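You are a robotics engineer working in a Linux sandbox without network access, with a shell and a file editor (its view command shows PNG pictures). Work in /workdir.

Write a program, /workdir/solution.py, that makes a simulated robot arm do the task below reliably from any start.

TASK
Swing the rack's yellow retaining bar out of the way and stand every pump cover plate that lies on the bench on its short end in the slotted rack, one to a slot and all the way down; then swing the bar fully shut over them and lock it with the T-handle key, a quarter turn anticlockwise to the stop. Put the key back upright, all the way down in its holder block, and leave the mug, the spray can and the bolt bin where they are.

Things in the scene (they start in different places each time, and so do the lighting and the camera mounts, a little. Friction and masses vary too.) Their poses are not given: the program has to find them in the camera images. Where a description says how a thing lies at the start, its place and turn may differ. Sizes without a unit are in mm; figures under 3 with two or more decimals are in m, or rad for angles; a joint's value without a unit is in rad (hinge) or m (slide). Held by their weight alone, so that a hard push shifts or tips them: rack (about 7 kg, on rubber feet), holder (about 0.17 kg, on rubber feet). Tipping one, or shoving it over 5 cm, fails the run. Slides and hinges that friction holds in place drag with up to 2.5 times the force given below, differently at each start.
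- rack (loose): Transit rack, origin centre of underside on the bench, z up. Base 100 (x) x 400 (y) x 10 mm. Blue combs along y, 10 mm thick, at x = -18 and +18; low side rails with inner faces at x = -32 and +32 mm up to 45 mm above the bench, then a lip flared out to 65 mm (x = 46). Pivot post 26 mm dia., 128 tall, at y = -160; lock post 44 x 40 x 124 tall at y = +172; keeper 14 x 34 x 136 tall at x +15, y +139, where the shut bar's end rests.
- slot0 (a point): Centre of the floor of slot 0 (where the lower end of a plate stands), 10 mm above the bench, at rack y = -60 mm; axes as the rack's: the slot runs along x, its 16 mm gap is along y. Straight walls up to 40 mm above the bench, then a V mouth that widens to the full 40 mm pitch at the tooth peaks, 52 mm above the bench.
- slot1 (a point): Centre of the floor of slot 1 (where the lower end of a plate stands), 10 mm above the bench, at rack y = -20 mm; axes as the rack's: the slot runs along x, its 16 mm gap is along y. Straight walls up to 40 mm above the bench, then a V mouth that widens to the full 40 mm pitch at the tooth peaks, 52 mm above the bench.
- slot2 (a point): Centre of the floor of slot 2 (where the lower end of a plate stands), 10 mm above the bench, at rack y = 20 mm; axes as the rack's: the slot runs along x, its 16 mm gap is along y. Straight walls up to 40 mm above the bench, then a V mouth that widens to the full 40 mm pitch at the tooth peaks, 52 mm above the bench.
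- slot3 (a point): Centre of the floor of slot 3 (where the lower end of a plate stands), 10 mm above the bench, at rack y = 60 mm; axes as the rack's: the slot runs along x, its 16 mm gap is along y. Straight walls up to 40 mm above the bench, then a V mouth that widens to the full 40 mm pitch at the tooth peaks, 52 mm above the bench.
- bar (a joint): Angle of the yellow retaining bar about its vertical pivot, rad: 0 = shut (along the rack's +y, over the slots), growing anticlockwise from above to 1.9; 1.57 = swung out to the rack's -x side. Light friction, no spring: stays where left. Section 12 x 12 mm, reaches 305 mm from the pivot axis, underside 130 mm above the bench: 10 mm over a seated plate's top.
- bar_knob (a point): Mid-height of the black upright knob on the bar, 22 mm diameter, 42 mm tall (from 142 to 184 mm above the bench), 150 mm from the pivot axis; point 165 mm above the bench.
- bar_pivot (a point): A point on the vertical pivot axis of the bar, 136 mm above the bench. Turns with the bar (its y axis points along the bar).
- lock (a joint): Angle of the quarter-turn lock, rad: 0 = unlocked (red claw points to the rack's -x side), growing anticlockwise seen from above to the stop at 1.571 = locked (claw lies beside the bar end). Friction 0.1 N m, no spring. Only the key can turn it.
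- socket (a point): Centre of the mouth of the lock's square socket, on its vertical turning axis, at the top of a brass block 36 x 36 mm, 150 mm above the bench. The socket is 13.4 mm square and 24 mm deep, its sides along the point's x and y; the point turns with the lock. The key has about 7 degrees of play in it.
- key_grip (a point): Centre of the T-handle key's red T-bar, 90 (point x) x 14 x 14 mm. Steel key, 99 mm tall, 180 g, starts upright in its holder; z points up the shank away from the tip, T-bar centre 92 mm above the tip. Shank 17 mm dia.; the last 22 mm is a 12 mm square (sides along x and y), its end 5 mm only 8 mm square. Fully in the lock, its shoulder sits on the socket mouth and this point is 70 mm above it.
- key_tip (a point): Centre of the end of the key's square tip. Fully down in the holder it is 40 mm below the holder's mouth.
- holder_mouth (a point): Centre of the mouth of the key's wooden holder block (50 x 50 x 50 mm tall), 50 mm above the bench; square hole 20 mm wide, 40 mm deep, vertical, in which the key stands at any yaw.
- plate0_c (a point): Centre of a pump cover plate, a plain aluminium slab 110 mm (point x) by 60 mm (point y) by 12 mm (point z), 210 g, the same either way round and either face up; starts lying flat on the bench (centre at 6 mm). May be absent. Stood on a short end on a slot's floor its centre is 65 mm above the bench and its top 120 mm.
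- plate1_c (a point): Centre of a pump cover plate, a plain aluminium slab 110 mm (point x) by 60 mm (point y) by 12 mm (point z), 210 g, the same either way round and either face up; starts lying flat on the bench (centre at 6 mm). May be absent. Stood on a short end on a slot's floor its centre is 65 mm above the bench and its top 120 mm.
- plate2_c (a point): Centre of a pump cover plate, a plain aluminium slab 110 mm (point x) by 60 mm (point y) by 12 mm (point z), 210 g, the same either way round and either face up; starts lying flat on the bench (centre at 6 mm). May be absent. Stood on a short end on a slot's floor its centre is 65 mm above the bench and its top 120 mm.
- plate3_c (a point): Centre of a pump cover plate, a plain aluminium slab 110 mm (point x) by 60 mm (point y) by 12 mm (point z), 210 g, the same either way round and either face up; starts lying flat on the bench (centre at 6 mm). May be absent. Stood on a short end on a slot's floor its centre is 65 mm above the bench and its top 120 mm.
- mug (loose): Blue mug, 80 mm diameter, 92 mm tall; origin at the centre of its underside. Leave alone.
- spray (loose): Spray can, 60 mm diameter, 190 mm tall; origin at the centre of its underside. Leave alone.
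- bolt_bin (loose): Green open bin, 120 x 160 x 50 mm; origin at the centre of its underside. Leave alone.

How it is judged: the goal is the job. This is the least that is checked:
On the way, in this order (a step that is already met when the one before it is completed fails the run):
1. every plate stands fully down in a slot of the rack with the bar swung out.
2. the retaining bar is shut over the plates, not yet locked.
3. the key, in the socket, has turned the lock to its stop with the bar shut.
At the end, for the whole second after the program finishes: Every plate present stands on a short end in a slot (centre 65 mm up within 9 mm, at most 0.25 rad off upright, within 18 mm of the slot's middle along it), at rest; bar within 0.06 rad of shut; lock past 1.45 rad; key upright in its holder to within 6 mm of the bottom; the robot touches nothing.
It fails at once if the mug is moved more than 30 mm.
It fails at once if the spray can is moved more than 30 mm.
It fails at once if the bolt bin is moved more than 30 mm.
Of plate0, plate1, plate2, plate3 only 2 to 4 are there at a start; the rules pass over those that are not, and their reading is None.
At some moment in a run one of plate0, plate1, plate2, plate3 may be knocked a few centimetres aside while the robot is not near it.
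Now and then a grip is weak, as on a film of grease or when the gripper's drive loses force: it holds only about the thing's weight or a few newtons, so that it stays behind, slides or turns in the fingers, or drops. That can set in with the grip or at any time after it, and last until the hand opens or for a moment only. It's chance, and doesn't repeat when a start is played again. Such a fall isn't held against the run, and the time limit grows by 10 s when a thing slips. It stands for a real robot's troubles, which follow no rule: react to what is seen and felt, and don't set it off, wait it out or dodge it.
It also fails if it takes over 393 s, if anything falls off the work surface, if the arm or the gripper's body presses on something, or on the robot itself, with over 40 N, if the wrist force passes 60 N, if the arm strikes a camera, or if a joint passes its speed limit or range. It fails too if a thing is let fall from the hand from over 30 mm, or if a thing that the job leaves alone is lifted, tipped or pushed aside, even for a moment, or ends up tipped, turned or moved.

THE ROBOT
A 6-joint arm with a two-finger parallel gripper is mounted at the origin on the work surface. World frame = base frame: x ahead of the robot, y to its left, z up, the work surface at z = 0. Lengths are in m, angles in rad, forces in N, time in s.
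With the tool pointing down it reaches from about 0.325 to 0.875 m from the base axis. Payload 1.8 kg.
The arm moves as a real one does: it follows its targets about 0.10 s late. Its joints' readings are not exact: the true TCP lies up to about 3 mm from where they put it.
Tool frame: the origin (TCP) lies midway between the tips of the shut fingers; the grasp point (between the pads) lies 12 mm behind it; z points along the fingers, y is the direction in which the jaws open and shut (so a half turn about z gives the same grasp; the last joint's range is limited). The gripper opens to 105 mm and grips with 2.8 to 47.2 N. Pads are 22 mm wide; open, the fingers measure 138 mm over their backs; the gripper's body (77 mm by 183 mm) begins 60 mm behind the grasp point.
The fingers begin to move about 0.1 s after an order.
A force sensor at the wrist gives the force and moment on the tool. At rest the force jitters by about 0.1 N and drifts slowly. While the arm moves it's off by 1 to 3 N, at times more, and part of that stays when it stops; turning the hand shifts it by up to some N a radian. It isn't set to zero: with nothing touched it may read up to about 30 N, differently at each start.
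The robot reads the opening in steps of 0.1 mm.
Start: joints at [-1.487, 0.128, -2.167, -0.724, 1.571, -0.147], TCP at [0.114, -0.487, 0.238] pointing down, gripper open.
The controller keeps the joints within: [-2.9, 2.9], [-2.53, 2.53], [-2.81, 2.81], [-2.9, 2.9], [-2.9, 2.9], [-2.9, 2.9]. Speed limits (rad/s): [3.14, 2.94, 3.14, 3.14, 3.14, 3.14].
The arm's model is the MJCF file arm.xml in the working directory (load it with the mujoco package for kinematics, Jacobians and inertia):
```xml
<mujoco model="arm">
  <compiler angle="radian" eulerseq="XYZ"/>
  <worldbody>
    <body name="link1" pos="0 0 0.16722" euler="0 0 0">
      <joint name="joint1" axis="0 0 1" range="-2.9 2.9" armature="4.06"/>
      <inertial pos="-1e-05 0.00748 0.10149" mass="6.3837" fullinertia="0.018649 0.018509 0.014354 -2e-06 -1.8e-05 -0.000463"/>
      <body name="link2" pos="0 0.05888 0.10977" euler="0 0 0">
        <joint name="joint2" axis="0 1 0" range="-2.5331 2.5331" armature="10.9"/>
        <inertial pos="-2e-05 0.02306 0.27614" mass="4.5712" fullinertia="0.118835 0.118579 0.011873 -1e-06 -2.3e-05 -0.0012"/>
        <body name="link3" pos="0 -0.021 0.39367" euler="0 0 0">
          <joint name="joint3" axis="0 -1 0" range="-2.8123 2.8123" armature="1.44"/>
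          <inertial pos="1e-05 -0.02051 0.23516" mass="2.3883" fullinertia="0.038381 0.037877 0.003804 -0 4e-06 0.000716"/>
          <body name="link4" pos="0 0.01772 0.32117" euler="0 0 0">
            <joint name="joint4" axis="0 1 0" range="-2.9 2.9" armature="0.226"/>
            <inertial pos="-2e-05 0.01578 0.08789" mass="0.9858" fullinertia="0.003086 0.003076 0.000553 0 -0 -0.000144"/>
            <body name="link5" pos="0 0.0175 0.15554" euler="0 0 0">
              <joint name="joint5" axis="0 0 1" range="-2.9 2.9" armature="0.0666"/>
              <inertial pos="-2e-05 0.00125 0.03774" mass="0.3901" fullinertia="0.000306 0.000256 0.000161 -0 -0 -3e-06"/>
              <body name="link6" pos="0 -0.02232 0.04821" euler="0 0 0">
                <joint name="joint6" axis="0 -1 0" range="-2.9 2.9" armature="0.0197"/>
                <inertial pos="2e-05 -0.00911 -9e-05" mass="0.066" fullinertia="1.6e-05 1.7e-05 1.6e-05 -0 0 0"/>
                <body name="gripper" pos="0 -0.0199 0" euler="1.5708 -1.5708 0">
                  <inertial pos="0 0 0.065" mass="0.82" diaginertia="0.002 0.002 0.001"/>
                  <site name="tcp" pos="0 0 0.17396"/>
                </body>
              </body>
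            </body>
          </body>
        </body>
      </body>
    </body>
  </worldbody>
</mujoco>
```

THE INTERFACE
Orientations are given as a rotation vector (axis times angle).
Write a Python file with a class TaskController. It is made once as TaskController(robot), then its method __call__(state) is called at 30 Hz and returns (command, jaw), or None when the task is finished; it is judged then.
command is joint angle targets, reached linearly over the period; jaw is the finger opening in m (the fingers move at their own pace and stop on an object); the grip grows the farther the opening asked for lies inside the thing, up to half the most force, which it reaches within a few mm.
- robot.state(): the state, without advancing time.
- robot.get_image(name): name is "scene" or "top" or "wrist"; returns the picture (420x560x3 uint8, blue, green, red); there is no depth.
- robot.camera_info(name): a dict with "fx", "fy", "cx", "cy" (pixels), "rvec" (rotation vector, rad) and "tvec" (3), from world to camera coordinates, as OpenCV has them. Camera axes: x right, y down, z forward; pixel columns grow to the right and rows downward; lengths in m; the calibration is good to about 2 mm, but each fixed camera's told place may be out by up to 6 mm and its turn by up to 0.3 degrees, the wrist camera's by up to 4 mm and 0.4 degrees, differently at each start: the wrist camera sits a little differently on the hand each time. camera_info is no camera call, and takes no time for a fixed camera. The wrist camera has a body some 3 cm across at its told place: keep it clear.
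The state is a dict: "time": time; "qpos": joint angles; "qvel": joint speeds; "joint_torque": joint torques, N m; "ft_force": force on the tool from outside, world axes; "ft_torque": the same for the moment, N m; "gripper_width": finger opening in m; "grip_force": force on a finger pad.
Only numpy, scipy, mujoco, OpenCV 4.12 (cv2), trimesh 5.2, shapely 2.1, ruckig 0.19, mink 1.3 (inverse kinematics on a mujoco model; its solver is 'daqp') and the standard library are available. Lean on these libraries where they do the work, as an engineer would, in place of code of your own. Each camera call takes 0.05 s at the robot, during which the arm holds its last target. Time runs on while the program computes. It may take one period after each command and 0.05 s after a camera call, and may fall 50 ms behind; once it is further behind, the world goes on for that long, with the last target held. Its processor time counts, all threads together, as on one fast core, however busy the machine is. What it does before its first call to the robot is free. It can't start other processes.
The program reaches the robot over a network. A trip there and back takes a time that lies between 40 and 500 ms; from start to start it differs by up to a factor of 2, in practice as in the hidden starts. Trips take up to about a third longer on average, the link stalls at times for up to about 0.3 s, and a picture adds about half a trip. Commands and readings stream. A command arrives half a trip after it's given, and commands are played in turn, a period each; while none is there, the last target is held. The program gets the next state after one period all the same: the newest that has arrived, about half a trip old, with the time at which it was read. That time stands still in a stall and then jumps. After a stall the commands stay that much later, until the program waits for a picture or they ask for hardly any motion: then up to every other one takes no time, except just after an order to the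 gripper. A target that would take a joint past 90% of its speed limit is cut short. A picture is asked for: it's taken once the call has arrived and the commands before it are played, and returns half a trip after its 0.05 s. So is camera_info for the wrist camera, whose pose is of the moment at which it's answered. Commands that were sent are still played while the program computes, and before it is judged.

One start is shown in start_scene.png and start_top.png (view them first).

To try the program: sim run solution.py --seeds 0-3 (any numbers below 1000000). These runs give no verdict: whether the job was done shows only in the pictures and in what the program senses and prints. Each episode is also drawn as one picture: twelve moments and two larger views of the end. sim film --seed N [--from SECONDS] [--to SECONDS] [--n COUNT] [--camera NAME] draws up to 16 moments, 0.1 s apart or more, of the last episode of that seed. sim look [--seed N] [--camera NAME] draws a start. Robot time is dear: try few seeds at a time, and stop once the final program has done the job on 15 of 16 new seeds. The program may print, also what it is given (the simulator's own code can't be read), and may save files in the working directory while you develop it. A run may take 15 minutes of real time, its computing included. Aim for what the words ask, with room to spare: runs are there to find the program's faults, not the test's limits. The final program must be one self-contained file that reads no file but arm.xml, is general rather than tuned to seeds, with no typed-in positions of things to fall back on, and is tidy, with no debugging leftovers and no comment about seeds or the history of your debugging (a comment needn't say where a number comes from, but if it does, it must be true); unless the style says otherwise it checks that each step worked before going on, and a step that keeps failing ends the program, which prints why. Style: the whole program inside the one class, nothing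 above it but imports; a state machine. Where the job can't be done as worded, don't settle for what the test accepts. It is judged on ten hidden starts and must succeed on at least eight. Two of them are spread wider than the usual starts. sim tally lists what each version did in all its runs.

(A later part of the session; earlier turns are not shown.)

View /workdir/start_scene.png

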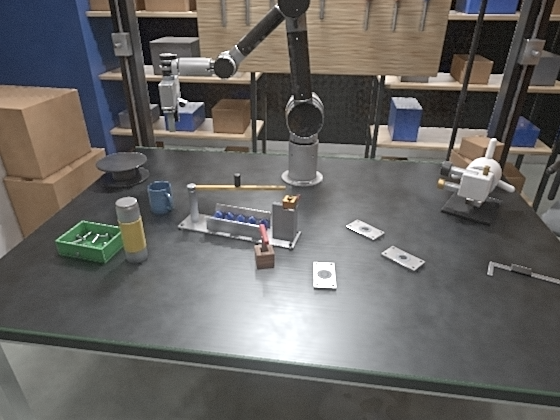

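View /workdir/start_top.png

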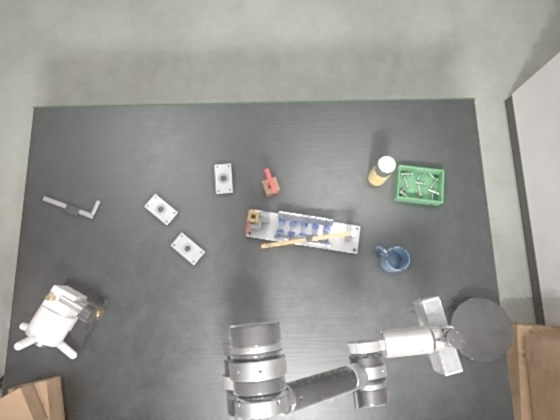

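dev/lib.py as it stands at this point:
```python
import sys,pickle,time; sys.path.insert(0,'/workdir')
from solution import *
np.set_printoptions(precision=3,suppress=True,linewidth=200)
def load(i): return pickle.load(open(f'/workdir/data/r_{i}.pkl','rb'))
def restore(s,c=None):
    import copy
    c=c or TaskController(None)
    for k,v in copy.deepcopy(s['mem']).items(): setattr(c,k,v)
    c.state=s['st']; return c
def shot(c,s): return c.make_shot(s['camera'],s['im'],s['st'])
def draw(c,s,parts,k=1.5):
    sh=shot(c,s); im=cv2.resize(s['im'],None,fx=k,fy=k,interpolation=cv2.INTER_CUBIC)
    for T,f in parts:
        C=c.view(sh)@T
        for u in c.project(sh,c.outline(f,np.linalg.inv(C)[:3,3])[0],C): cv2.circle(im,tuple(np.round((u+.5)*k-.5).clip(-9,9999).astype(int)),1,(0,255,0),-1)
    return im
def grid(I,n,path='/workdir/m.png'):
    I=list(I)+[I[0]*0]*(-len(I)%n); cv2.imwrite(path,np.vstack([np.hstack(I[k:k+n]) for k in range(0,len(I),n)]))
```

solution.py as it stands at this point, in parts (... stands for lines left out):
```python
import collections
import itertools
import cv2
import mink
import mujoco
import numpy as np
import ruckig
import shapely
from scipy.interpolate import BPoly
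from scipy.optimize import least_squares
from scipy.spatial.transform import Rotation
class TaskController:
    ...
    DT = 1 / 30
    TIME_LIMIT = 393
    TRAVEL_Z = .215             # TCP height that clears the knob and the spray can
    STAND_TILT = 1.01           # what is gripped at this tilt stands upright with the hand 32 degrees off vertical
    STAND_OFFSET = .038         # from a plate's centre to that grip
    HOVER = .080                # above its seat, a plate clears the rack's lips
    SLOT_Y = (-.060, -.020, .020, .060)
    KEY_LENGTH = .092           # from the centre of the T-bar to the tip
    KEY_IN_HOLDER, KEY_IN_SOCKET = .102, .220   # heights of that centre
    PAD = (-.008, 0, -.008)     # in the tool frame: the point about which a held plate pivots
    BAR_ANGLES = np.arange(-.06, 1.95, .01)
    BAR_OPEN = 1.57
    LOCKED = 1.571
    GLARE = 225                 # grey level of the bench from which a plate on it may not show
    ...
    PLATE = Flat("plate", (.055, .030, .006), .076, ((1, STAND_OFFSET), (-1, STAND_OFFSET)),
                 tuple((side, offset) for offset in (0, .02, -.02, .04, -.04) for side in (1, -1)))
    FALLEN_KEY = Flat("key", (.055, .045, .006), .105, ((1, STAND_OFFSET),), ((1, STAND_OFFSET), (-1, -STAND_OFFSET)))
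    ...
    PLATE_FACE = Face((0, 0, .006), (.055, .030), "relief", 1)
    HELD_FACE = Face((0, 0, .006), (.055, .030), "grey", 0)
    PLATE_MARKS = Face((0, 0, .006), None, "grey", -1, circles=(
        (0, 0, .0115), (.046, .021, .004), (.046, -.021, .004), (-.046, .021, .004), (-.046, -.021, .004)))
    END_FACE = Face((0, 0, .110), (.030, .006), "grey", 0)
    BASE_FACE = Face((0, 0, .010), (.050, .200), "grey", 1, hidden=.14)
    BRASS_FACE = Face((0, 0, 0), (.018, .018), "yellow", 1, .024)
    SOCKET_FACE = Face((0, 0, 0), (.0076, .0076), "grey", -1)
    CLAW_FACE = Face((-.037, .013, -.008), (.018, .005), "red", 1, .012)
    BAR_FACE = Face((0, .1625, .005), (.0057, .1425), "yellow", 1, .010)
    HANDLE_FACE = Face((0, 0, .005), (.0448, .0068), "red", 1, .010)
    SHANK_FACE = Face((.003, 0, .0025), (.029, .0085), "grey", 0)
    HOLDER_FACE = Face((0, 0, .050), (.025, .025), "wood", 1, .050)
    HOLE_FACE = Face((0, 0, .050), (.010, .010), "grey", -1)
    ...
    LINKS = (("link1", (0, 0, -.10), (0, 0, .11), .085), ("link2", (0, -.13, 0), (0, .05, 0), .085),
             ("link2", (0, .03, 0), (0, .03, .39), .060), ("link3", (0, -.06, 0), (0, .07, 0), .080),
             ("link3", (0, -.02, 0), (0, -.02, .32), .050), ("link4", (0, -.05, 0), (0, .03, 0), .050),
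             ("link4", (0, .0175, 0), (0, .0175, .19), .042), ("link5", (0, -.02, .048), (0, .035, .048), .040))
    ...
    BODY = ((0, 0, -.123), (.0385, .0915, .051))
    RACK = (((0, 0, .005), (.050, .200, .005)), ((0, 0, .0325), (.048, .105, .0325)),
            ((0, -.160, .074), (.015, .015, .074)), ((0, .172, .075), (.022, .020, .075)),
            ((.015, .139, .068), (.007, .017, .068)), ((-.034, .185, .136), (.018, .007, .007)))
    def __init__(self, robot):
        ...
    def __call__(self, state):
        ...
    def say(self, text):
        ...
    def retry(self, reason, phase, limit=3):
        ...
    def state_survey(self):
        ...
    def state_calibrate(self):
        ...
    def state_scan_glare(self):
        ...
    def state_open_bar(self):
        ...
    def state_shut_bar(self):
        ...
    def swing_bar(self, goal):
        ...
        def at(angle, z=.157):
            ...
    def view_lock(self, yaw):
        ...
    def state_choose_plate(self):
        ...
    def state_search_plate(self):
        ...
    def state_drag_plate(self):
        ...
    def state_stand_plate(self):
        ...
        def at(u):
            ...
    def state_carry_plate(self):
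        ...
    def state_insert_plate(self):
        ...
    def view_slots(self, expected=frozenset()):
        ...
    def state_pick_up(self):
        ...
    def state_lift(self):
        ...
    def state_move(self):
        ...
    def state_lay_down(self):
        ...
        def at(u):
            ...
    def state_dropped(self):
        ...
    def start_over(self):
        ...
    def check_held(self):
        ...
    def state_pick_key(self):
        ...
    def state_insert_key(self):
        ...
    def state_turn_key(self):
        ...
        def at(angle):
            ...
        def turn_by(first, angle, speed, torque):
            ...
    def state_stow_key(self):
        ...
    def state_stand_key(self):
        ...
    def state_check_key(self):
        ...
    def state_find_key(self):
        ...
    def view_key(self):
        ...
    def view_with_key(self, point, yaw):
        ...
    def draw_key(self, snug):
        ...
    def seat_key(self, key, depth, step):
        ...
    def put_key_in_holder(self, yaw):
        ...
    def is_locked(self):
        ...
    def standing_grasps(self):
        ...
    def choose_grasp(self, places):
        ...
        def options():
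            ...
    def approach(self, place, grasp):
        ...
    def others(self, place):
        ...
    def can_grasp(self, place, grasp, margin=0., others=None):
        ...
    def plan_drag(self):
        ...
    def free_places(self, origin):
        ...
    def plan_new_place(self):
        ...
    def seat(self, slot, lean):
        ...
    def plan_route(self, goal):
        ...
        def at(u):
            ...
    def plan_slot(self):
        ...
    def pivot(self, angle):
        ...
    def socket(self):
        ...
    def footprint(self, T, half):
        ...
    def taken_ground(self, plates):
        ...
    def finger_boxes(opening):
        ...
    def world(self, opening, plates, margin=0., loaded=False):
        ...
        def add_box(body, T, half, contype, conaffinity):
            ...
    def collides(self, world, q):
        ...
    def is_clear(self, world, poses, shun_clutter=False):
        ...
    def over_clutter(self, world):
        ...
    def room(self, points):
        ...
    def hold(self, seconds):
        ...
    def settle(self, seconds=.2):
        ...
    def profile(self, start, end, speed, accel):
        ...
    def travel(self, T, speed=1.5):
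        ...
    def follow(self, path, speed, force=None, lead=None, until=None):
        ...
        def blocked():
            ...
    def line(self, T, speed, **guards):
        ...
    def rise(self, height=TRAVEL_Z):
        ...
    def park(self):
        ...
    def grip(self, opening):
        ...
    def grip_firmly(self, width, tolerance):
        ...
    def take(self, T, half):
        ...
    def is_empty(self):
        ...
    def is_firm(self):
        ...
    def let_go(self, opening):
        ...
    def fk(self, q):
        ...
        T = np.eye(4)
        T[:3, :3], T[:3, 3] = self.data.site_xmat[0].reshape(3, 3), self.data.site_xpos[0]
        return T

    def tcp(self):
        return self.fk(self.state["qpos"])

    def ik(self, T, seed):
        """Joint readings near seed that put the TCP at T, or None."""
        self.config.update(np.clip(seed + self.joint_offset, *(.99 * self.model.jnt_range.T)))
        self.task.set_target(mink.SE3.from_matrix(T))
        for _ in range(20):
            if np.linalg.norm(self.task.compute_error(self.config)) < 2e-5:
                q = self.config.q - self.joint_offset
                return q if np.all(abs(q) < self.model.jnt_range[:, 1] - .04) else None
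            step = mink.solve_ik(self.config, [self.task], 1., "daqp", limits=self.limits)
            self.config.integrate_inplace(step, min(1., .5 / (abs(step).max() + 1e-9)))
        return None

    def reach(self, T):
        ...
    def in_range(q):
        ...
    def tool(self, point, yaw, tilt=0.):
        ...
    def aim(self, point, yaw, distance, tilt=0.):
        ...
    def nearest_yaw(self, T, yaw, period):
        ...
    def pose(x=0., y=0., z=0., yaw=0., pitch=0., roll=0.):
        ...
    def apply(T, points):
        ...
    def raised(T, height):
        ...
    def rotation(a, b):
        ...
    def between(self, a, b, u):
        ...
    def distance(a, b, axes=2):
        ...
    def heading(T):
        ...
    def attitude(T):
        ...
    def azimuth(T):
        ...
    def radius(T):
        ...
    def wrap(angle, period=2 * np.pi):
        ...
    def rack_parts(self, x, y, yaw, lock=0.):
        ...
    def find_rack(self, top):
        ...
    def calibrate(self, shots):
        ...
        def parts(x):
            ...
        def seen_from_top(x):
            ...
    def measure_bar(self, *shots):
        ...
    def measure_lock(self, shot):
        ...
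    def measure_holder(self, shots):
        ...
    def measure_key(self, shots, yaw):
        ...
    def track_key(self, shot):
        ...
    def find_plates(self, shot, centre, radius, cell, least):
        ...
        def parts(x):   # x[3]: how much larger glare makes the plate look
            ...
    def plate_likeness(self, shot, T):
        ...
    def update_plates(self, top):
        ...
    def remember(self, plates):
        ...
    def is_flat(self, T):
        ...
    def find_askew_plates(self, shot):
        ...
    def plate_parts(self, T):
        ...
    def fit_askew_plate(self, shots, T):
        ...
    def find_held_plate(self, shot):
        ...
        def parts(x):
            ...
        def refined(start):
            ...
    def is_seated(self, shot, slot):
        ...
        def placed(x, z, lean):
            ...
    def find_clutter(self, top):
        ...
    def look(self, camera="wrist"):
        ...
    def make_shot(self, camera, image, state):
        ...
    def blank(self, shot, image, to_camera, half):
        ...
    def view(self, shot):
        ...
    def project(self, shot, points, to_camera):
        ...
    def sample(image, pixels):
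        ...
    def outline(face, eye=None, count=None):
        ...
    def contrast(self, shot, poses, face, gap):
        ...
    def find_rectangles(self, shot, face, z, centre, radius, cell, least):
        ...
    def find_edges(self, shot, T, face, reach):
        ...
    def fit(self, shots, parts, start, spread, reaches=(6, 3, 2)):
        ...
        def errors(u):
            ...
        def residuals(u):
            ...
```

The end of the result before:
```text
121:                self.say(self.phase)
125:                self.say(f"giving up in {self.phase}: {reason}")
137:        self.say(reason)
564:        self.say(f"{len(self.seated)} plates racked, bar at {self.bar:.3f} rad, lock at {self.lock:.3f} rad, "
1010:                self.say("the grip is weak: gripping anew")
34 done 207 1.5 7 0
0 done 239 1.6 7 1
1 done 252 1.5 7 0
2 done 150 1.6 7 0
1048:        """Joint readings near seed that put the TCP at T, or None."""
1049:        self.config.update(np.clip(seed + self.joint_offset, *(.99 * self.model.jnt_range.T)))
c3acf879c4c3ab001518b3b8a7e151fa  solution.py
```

```bash
cd /workdir && sed -i 's/def ik(self, T, seed)/def ik(self, T, start)/; s/Joint readings near seed that/Joint readings near start that/; s/np.clip(seed + self.joint_offset/np.clip(start + self.joint_offset/' solution.py && cat > dev/val.sh <<'EOF'
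#!/bin/bash
cd /workdir; for s in "$@"; do sim run solution.py --seeds $s > data/v_$s.txt 2>&1 & done; wait
for s in "$@"; do grep -v -E "\] [a-z_]+$|laid down|printed|^1 run" data/v_$s.txt; done
EOF
chmod +x dev/val.sh; dev/val.sh 1000 1001 1002 1003
```

```text
seed 1000: ran (269.73 s, 5.06 s of it while the program computed)
  peaks (forces smoothed over 0.04 s; joint_speed as a share of its limit): {'wrist_N': 15.24, 'joint_speed': 0.48}
    [ 83.9 s] the grip is weak: gripping anew
    [268.3 s] 4 plates racked, bar at -0.001 rad, lock at 1.577 rad, key 2 mm off the holder's axis
seed 1000 drawn, picture: /workdir/pics/film_32_1000.png
seed 1001: ran (292.27 s, 5.88 s of it while the program computed)
  peaks (forces smoothed over 0.04 s; joint_speed as a share of its limit): {'wrist_N': 8.8, 'joint_speed': 0.58}
    [233.4 s] the grip is weak: gripping anew
    [234.9 s] the grip is weak: gripping anew
    [237.9 s] no firm grip on the key
    [290.7 s] 4 plates racked, bar at -0.000 rad, lock at 1.571 rad, key 0 mm off the holder's axis
seed 1001 drawn, picture: /workdir/pics/film_33_1001.png
seed 1002: ran (191.19 s, 3.87 s of it while the program computed)
  peaks (forces smoothed over 0.04 s; joint_speed as a share of its limit): {'wrist_N': 12.56, 'joint_speed': 0.48}
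    [ 66.0 s] the grip on the plate is weak
    [162.2 s] the key leans
    [189.8 s] 2 plates racked, bar at -0.000 rad, lock at 1.578 rad, key 8 mm off the holder's axis
seed 1002 drawn, picture: /workdir/pics/film_30_1002.png
seed 1003: ran (194.12 s, 3.54 s of it while the program computed)
  peaks (forces smoothed over 0.04 s; joint_speed as a share of its limit): {'wrist_N': 9.64, 'joint_speed': 0.48}
    [192.7 s] 2 plates racked, bar at -0.002 rad, lock at 1.579 rad, key 1 mm off the holder's axis
seed 1003 drawn, picture: /workdir/pics/film_31_1003.png
```

```bash
cd /workdir && cat > dev/ends.py <<'EOF'
import sys,glob,cv2,numpy as np
R=[]
for s in sys.argv[1:]:
    im=cv2.imread(sorted(glob.glob(f'pics/film_*_{s}.png'),key=lambda f:int(f.split('_')[1]))[-1])
    R.append(np.hstack([cv2.resize(im[0:225,0:300],(600,450)),cv2.resize(im[450:675,900:1200],(600,450)),im[675:1125]])[30:400])
cv2.imwrite('m.png',cv2.resize(np.vstack(R),None,fx=.8,fy=.8,interpolation=cv2.INTER_AREA))
EOF
python3 dev/ends.py 1000 1001 1002 1003
```

View /workdir/m.png

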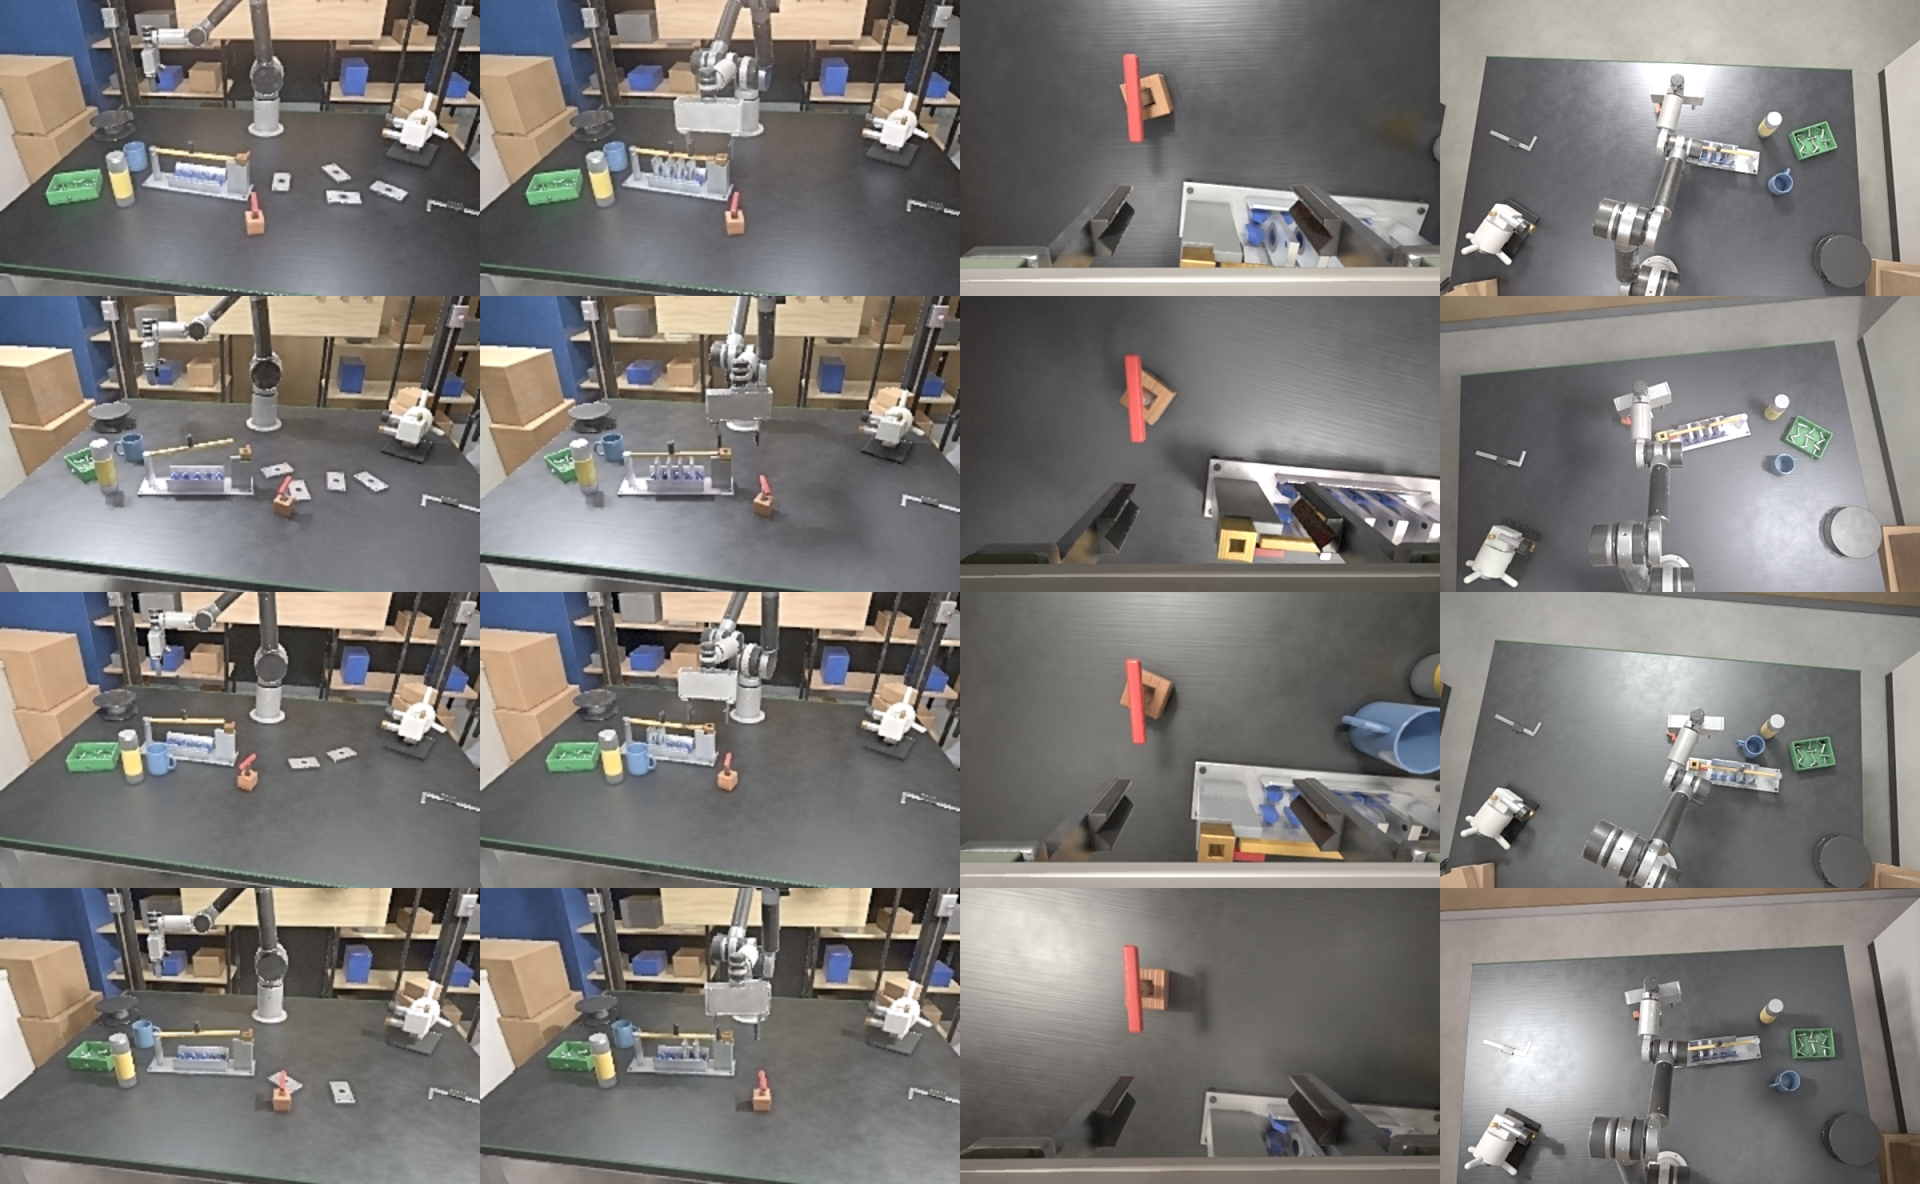

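```bash
cd /workdir && tail -14 data/v_1002.txt; T=$(grep check_key data/v_1002.txt | head -1 | tr -d '[' | awk '{print $1}'); sim film --seed 1002 --from $(python3 -c "print($T-3)") --to $(python3 -c "print($T+0.3)") --n 12 --camera wrist
```

```text
    [103.3 s] shut_bar
    [116.5 s] pick_key
    [126.4 s] insert_key
    [133.9 s] turn_key
    [144.5 s] stow_key
    [155.7 s] check_key
    [162.2 s] the key leans
    [162.2 s] pick_key
    [171.7 s] stow_key
    [183.1 s] check_key
    [189.8 s] 2 plates racked, bar at -0.000 rad, lock at 1.578 rad, key 8 mm off the holder's axis
    [189.8 s] done
seed 1002 drawn, picture: /workdir/pics/film_30_1002.png
1 run
picture: /workdir/pics/part_3_1002.png
```

View /workdir/pics/part_3_1002.png

```bash
cd /workdir && cat > dev/t19.py <<'EOF'
import sys; sys.path.insert(0,'dev')
from lib import *
for i in ('966871','189272','329154'):
    S,L=load(i); c=restore(S[-1])
    k=[n for n in range(1,len(L)) if L[n][3]=='check_key' and L[n-1][3]=='stow_key'][0]
    print(i)
    for l in L[k-100:k-5:5]: print(round(l[0]['time'],2),((c.fk(l[0]['qpos'])[:3,3]-c.holder[:3,3])*1e3).round(1),np.round(l[0]['ft_force'],1),np.round(l[0]['ft_torque'],2),round(l[0]['gripper_width'],4),l[2])
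EOF
python3 dev/t19.py
```

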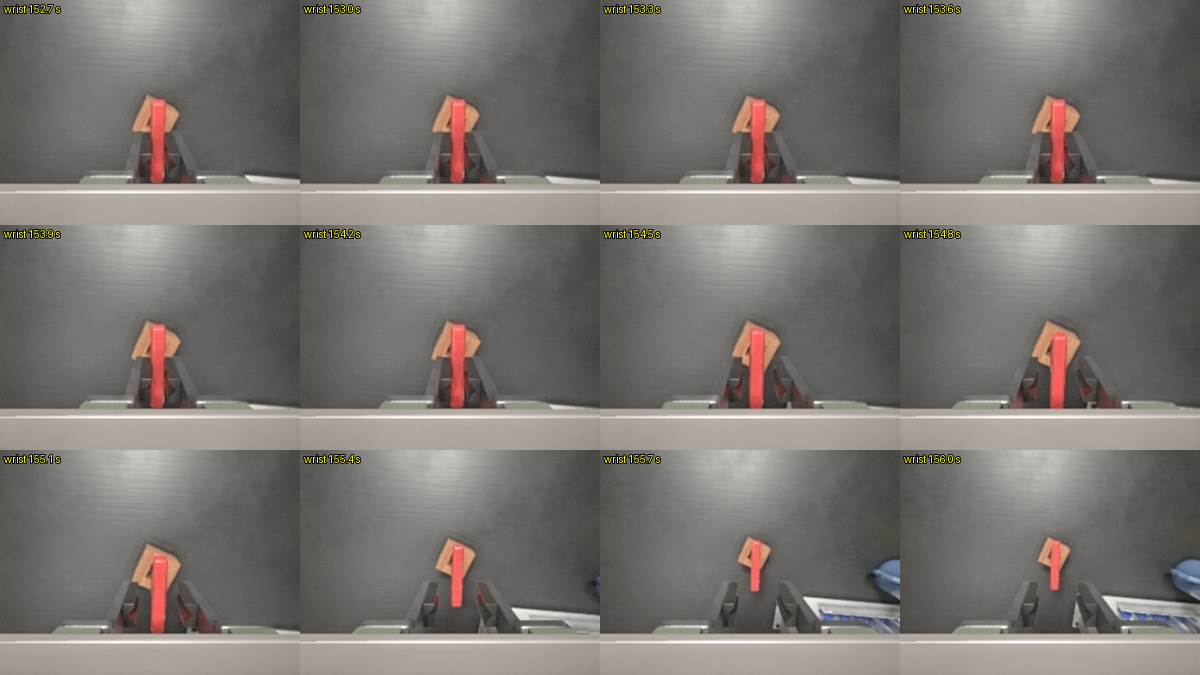

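```text
966871
188.86 [  2.8   1.2 111.2] [-2.2 13.1  2.5] [ 0.14  0.31 -0.37] 0.0139 0.006
189.06 [  2.8   1.2 109.7] [-1.9 13.1  2.8] [ 0.14  0.35 -0.39] 0.0139 0.006
189.22 [  2.8   1.2 108.5] [-2.2 13.1  2.6] [ 0.15  0.32 -0.37] 0.0139 0.006
189.39 [  2.8   1.2 107.3] [-2.2 13.4  2.7] [ 0.15  0.33 -0.38] 0.0139 0.006
189.53 [  2.8   1.2 106.3] [-2.4 13.2  2.4] [ 0.15  0.33 -0.38] 0.0139 0.006
189.72 [  2.8   1.2 104.8] [-2.3 13.   2.7] [ 0.15  0.33 -0.38] 0.0139 0.006
189.86 [  2.8   1.2 103.9] [-2.4 13.3  2.7] [ 0.15  0.36 -0.38] 0.0139 0.006
190.03 [  2.9   1.3 102.6] [-2.  13.3  2.7] [ 0.13  0.33 -0.39] 0.0139 0.006
190.22 [  2.9   1.3 101.2] [-1.9 13.   2.4] [ 0.15  0.32 -0.37] 0.0139 0.006
190.38 [  2.9   1.3 100.1] [-2.1 13.2  2.5] [ 0.15  0.32 -0.38] 0.0139 0.006
190.53 [ 2.8  1.3 98.9] [-2.  13.   2.4] [ 0.14  0.33 -0.38] 0.0139 0.006
190.97 [ 2.9  1.3 96.9] [-2.6 13.1  4.1] [ 0.15  0.43 -0.38] 0.0139 0.04
191.15 [ 2.9  1.3 96.9] [-2.5 13.3  4.1] [ 0.14  0.44 -0.36] 0.0139 0.04
191.28 [ 2.9  1.3 96.9] [-2.5 13.1  4.1] [ 0.14  0.43 -0.38] 0.0139 0.04
191.47 [ 3.   1.3 96.9] [-1.3 12.7  3.8] [ 0.02  0.11 -0.38] 0.037 0.04
191.61 [ 3.   1.3 96.9] [-1.3 12.6  3.6] [ 0.02  0.11 -0.37] 0.0399 0.04
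191.81 [ 3.   1.3 96.9] [-1.2 12.6  3.5] [ 0.02  0.11 -0.39] 0.04 0.04
191.98 [ 2.6  1.3 97. ] [-1.1 12.9  3.4] [ 0.01  0.08 -0.38] 0.04 0.04
192.15 [ -2.1   1.6 110.5] [-1.4 12.   1.8] [ 0.02  0.12 -0.37] 0.04 0.04
189272
192.45 [  0.  -0. 112.] [1.  0.2 3. ] [ 0.05  0.07 -0.01] 0.0139 0.006
192.61 [  0.   -0.  110.7] [1.2 0.3 2.8] [ 0.05  0.07 -0.02] 0.0139 0.006
192.77 [  0.   -0.  109.4] [1.2 0.5 2.9] [ 0.05  0.06 -0.02] 0.0139 0.006
192.94 [  0.   -0.  107.9] [1.3 0.5 2.9] [ 0.04  0.08 -0.01] 0.0139 0.006
193.11 [  0.   -0.  106.5] [1.1 0.3 3.1] [ 0.06  0.08 -0.01] 0.0139 0.006
193.28 [  0.  -0. 105.] [0.9 0.3 3.1] [ 0.05  0.07 -0.01] 0.0139 0.006
193.44 [  0.   -0.  103.7] [0.9 0.4 2.9] [ 0.07  0.07 -0.02] 0.0139 0.006
193.52 [  0.   -0.  103.1] [1.1 0.6 2.8] [ 0.05  0.08 -0.01] 0.0139 0.006
193.75 [ -0.   -0.  101.2] [1.1 0.6 2.9] [ 0.04  0.07 -0.01] 0.0139 0.006
193.94 [  0.1  -0.  100.6] [1.1 0.5 3.2] [ 0.04  0.06 -0.02] 0.0139 0.006
194.11 [ 0.7 -0.  99.9] [-0.2  0.4  9.6] [ 0.06  0.51 -0.02] 0.0139 0.006
194.5 [ 2.  -0.  99.6] [-2.   0.3 17.5] [-0.02  0.94 -0.02] 0.0139 0.04
194.67 [ 2.  -0.  99.6] [-2.   0.3 17.6] [-0.01  0.92 -0.02] 0.0139 0.04
194.83 [ 1.3  0.  98.3] [1.2 0.6 4.6] [ 0.05  0.06 -0.01] 0.0228 0.04
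195.0 [ 0.8 -0.  96.9] [1.2 0.4 5. ] [ 0.05  0.08 -0.02] 0.0392 0.04
195.17 [ 0.8 -0.  96.9] [1.1 0.4 4.9] [ 0.04  0.08 -0.01] 0.04 0.04
195.3 [ 0.7 -0.  96.9] [1.4 0.3 5.4] [ 0.06  0.07 -0.01] 0.04 0.04
195.5 [-3.6 -0.  96.6] [1.1 0.4 3.1] [ 0.05  0.05 -0.01] 0.04 0.04
195.63 [ -6.2  -0.  114.7] [0.3 1.1 2.7] [ 0.05  0.08 -0.02] 0.04 0.04
329154
261.97 [ -0.   -0.  112.2] [2.6 9.6 4.4] [-0.33 -0.11  0.32] 0.0139 0.006
262.11 [ -0.  -0. 111.] [2.4 9.3 4.4] [-0.32 -0.11  0.31] 0.0139 0.006
262.28 [  0.    0.1 109.5] [2.8 9.9 4.4] [-0.29 -0.11  0.32] 0.0139 0.006
262.45 [  0.    0.2 108.1] [2.7 9.6 4.2] [-0.3  -0.09  0.31] 0.0139 0.006
262.63 [  0.    0.2 106.5] [2.7 9.5 4.4] [-0.33 -0.1   0.3 ] 0.0139 0.006
262.78 [  0.    0.2 105.3] [2.4 9.5 4.4] [-0.32 -0.1   0.32] 0.0139 0.006
262.96 [  0.    0.2 103.8] [2.8 9.3 4.5] [-0.32 -0.11  0.31] 0.0139 0.006
263.12 [  0.    0.2 102.4] [2.6 9.3 4.4] [-0.32 -0.11  0.3 ] 0.0139 0.006
263.28 [  0.    0.2 101. ] [2.6 9.6 4.2] [-0.31 -0.1   0.31] 0.0139 0.006
263.47 [ 0.   0.2 99.5] [2.7 9.6 4.2] [-0.3  -0.11  0.32] 0.0139 0.006
263.63 [ 0.   0.2 98.1] [2.5 9.6 4.1] [-0.31 -0.12  0.32] 0.0139 0.006
264.0 [ 0.1  0.1 96.6] [1.8 9.7 6.5] [-0.28  0.09  0.32] 0.0139 0.04
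264.18 [ 0.2  0.1 96.6] [1.7 9.6 6.5] [-0.29  0.1   0.3 ] 0.0139 0.04
264.32 [ 0.2  0.1 96.6] [2.5 9.5 6.1] [-0.31 -0.1   0.33] 0.019 0.04
264.49 [ 0.2  0.1 96.6] [2.4 9.5 6.1] [-0.32 -0.1   0.32] 0.0388 0.04
264.68 [ 0.2  0.1 96.6] [2.4 9.7 6.1] [-0.31 -0.1   0.3 ] 0.04 0.04
264.83 [ 0.2  0.1 96.6] [2.4 9.6 6.2] [-0.33 -0.1   0.31] 0.04 0.04
265.0 [-1.3  0.3 96.8] [2.3 9.6 5. ] [-0.31 -0.12  0.31] 0.04 0.04
265.17 [ -5.3   0.9 115.8] [ 1.7 10.3  4.9] [-0.31 -0.09  0.31] 0.04 0.04
```

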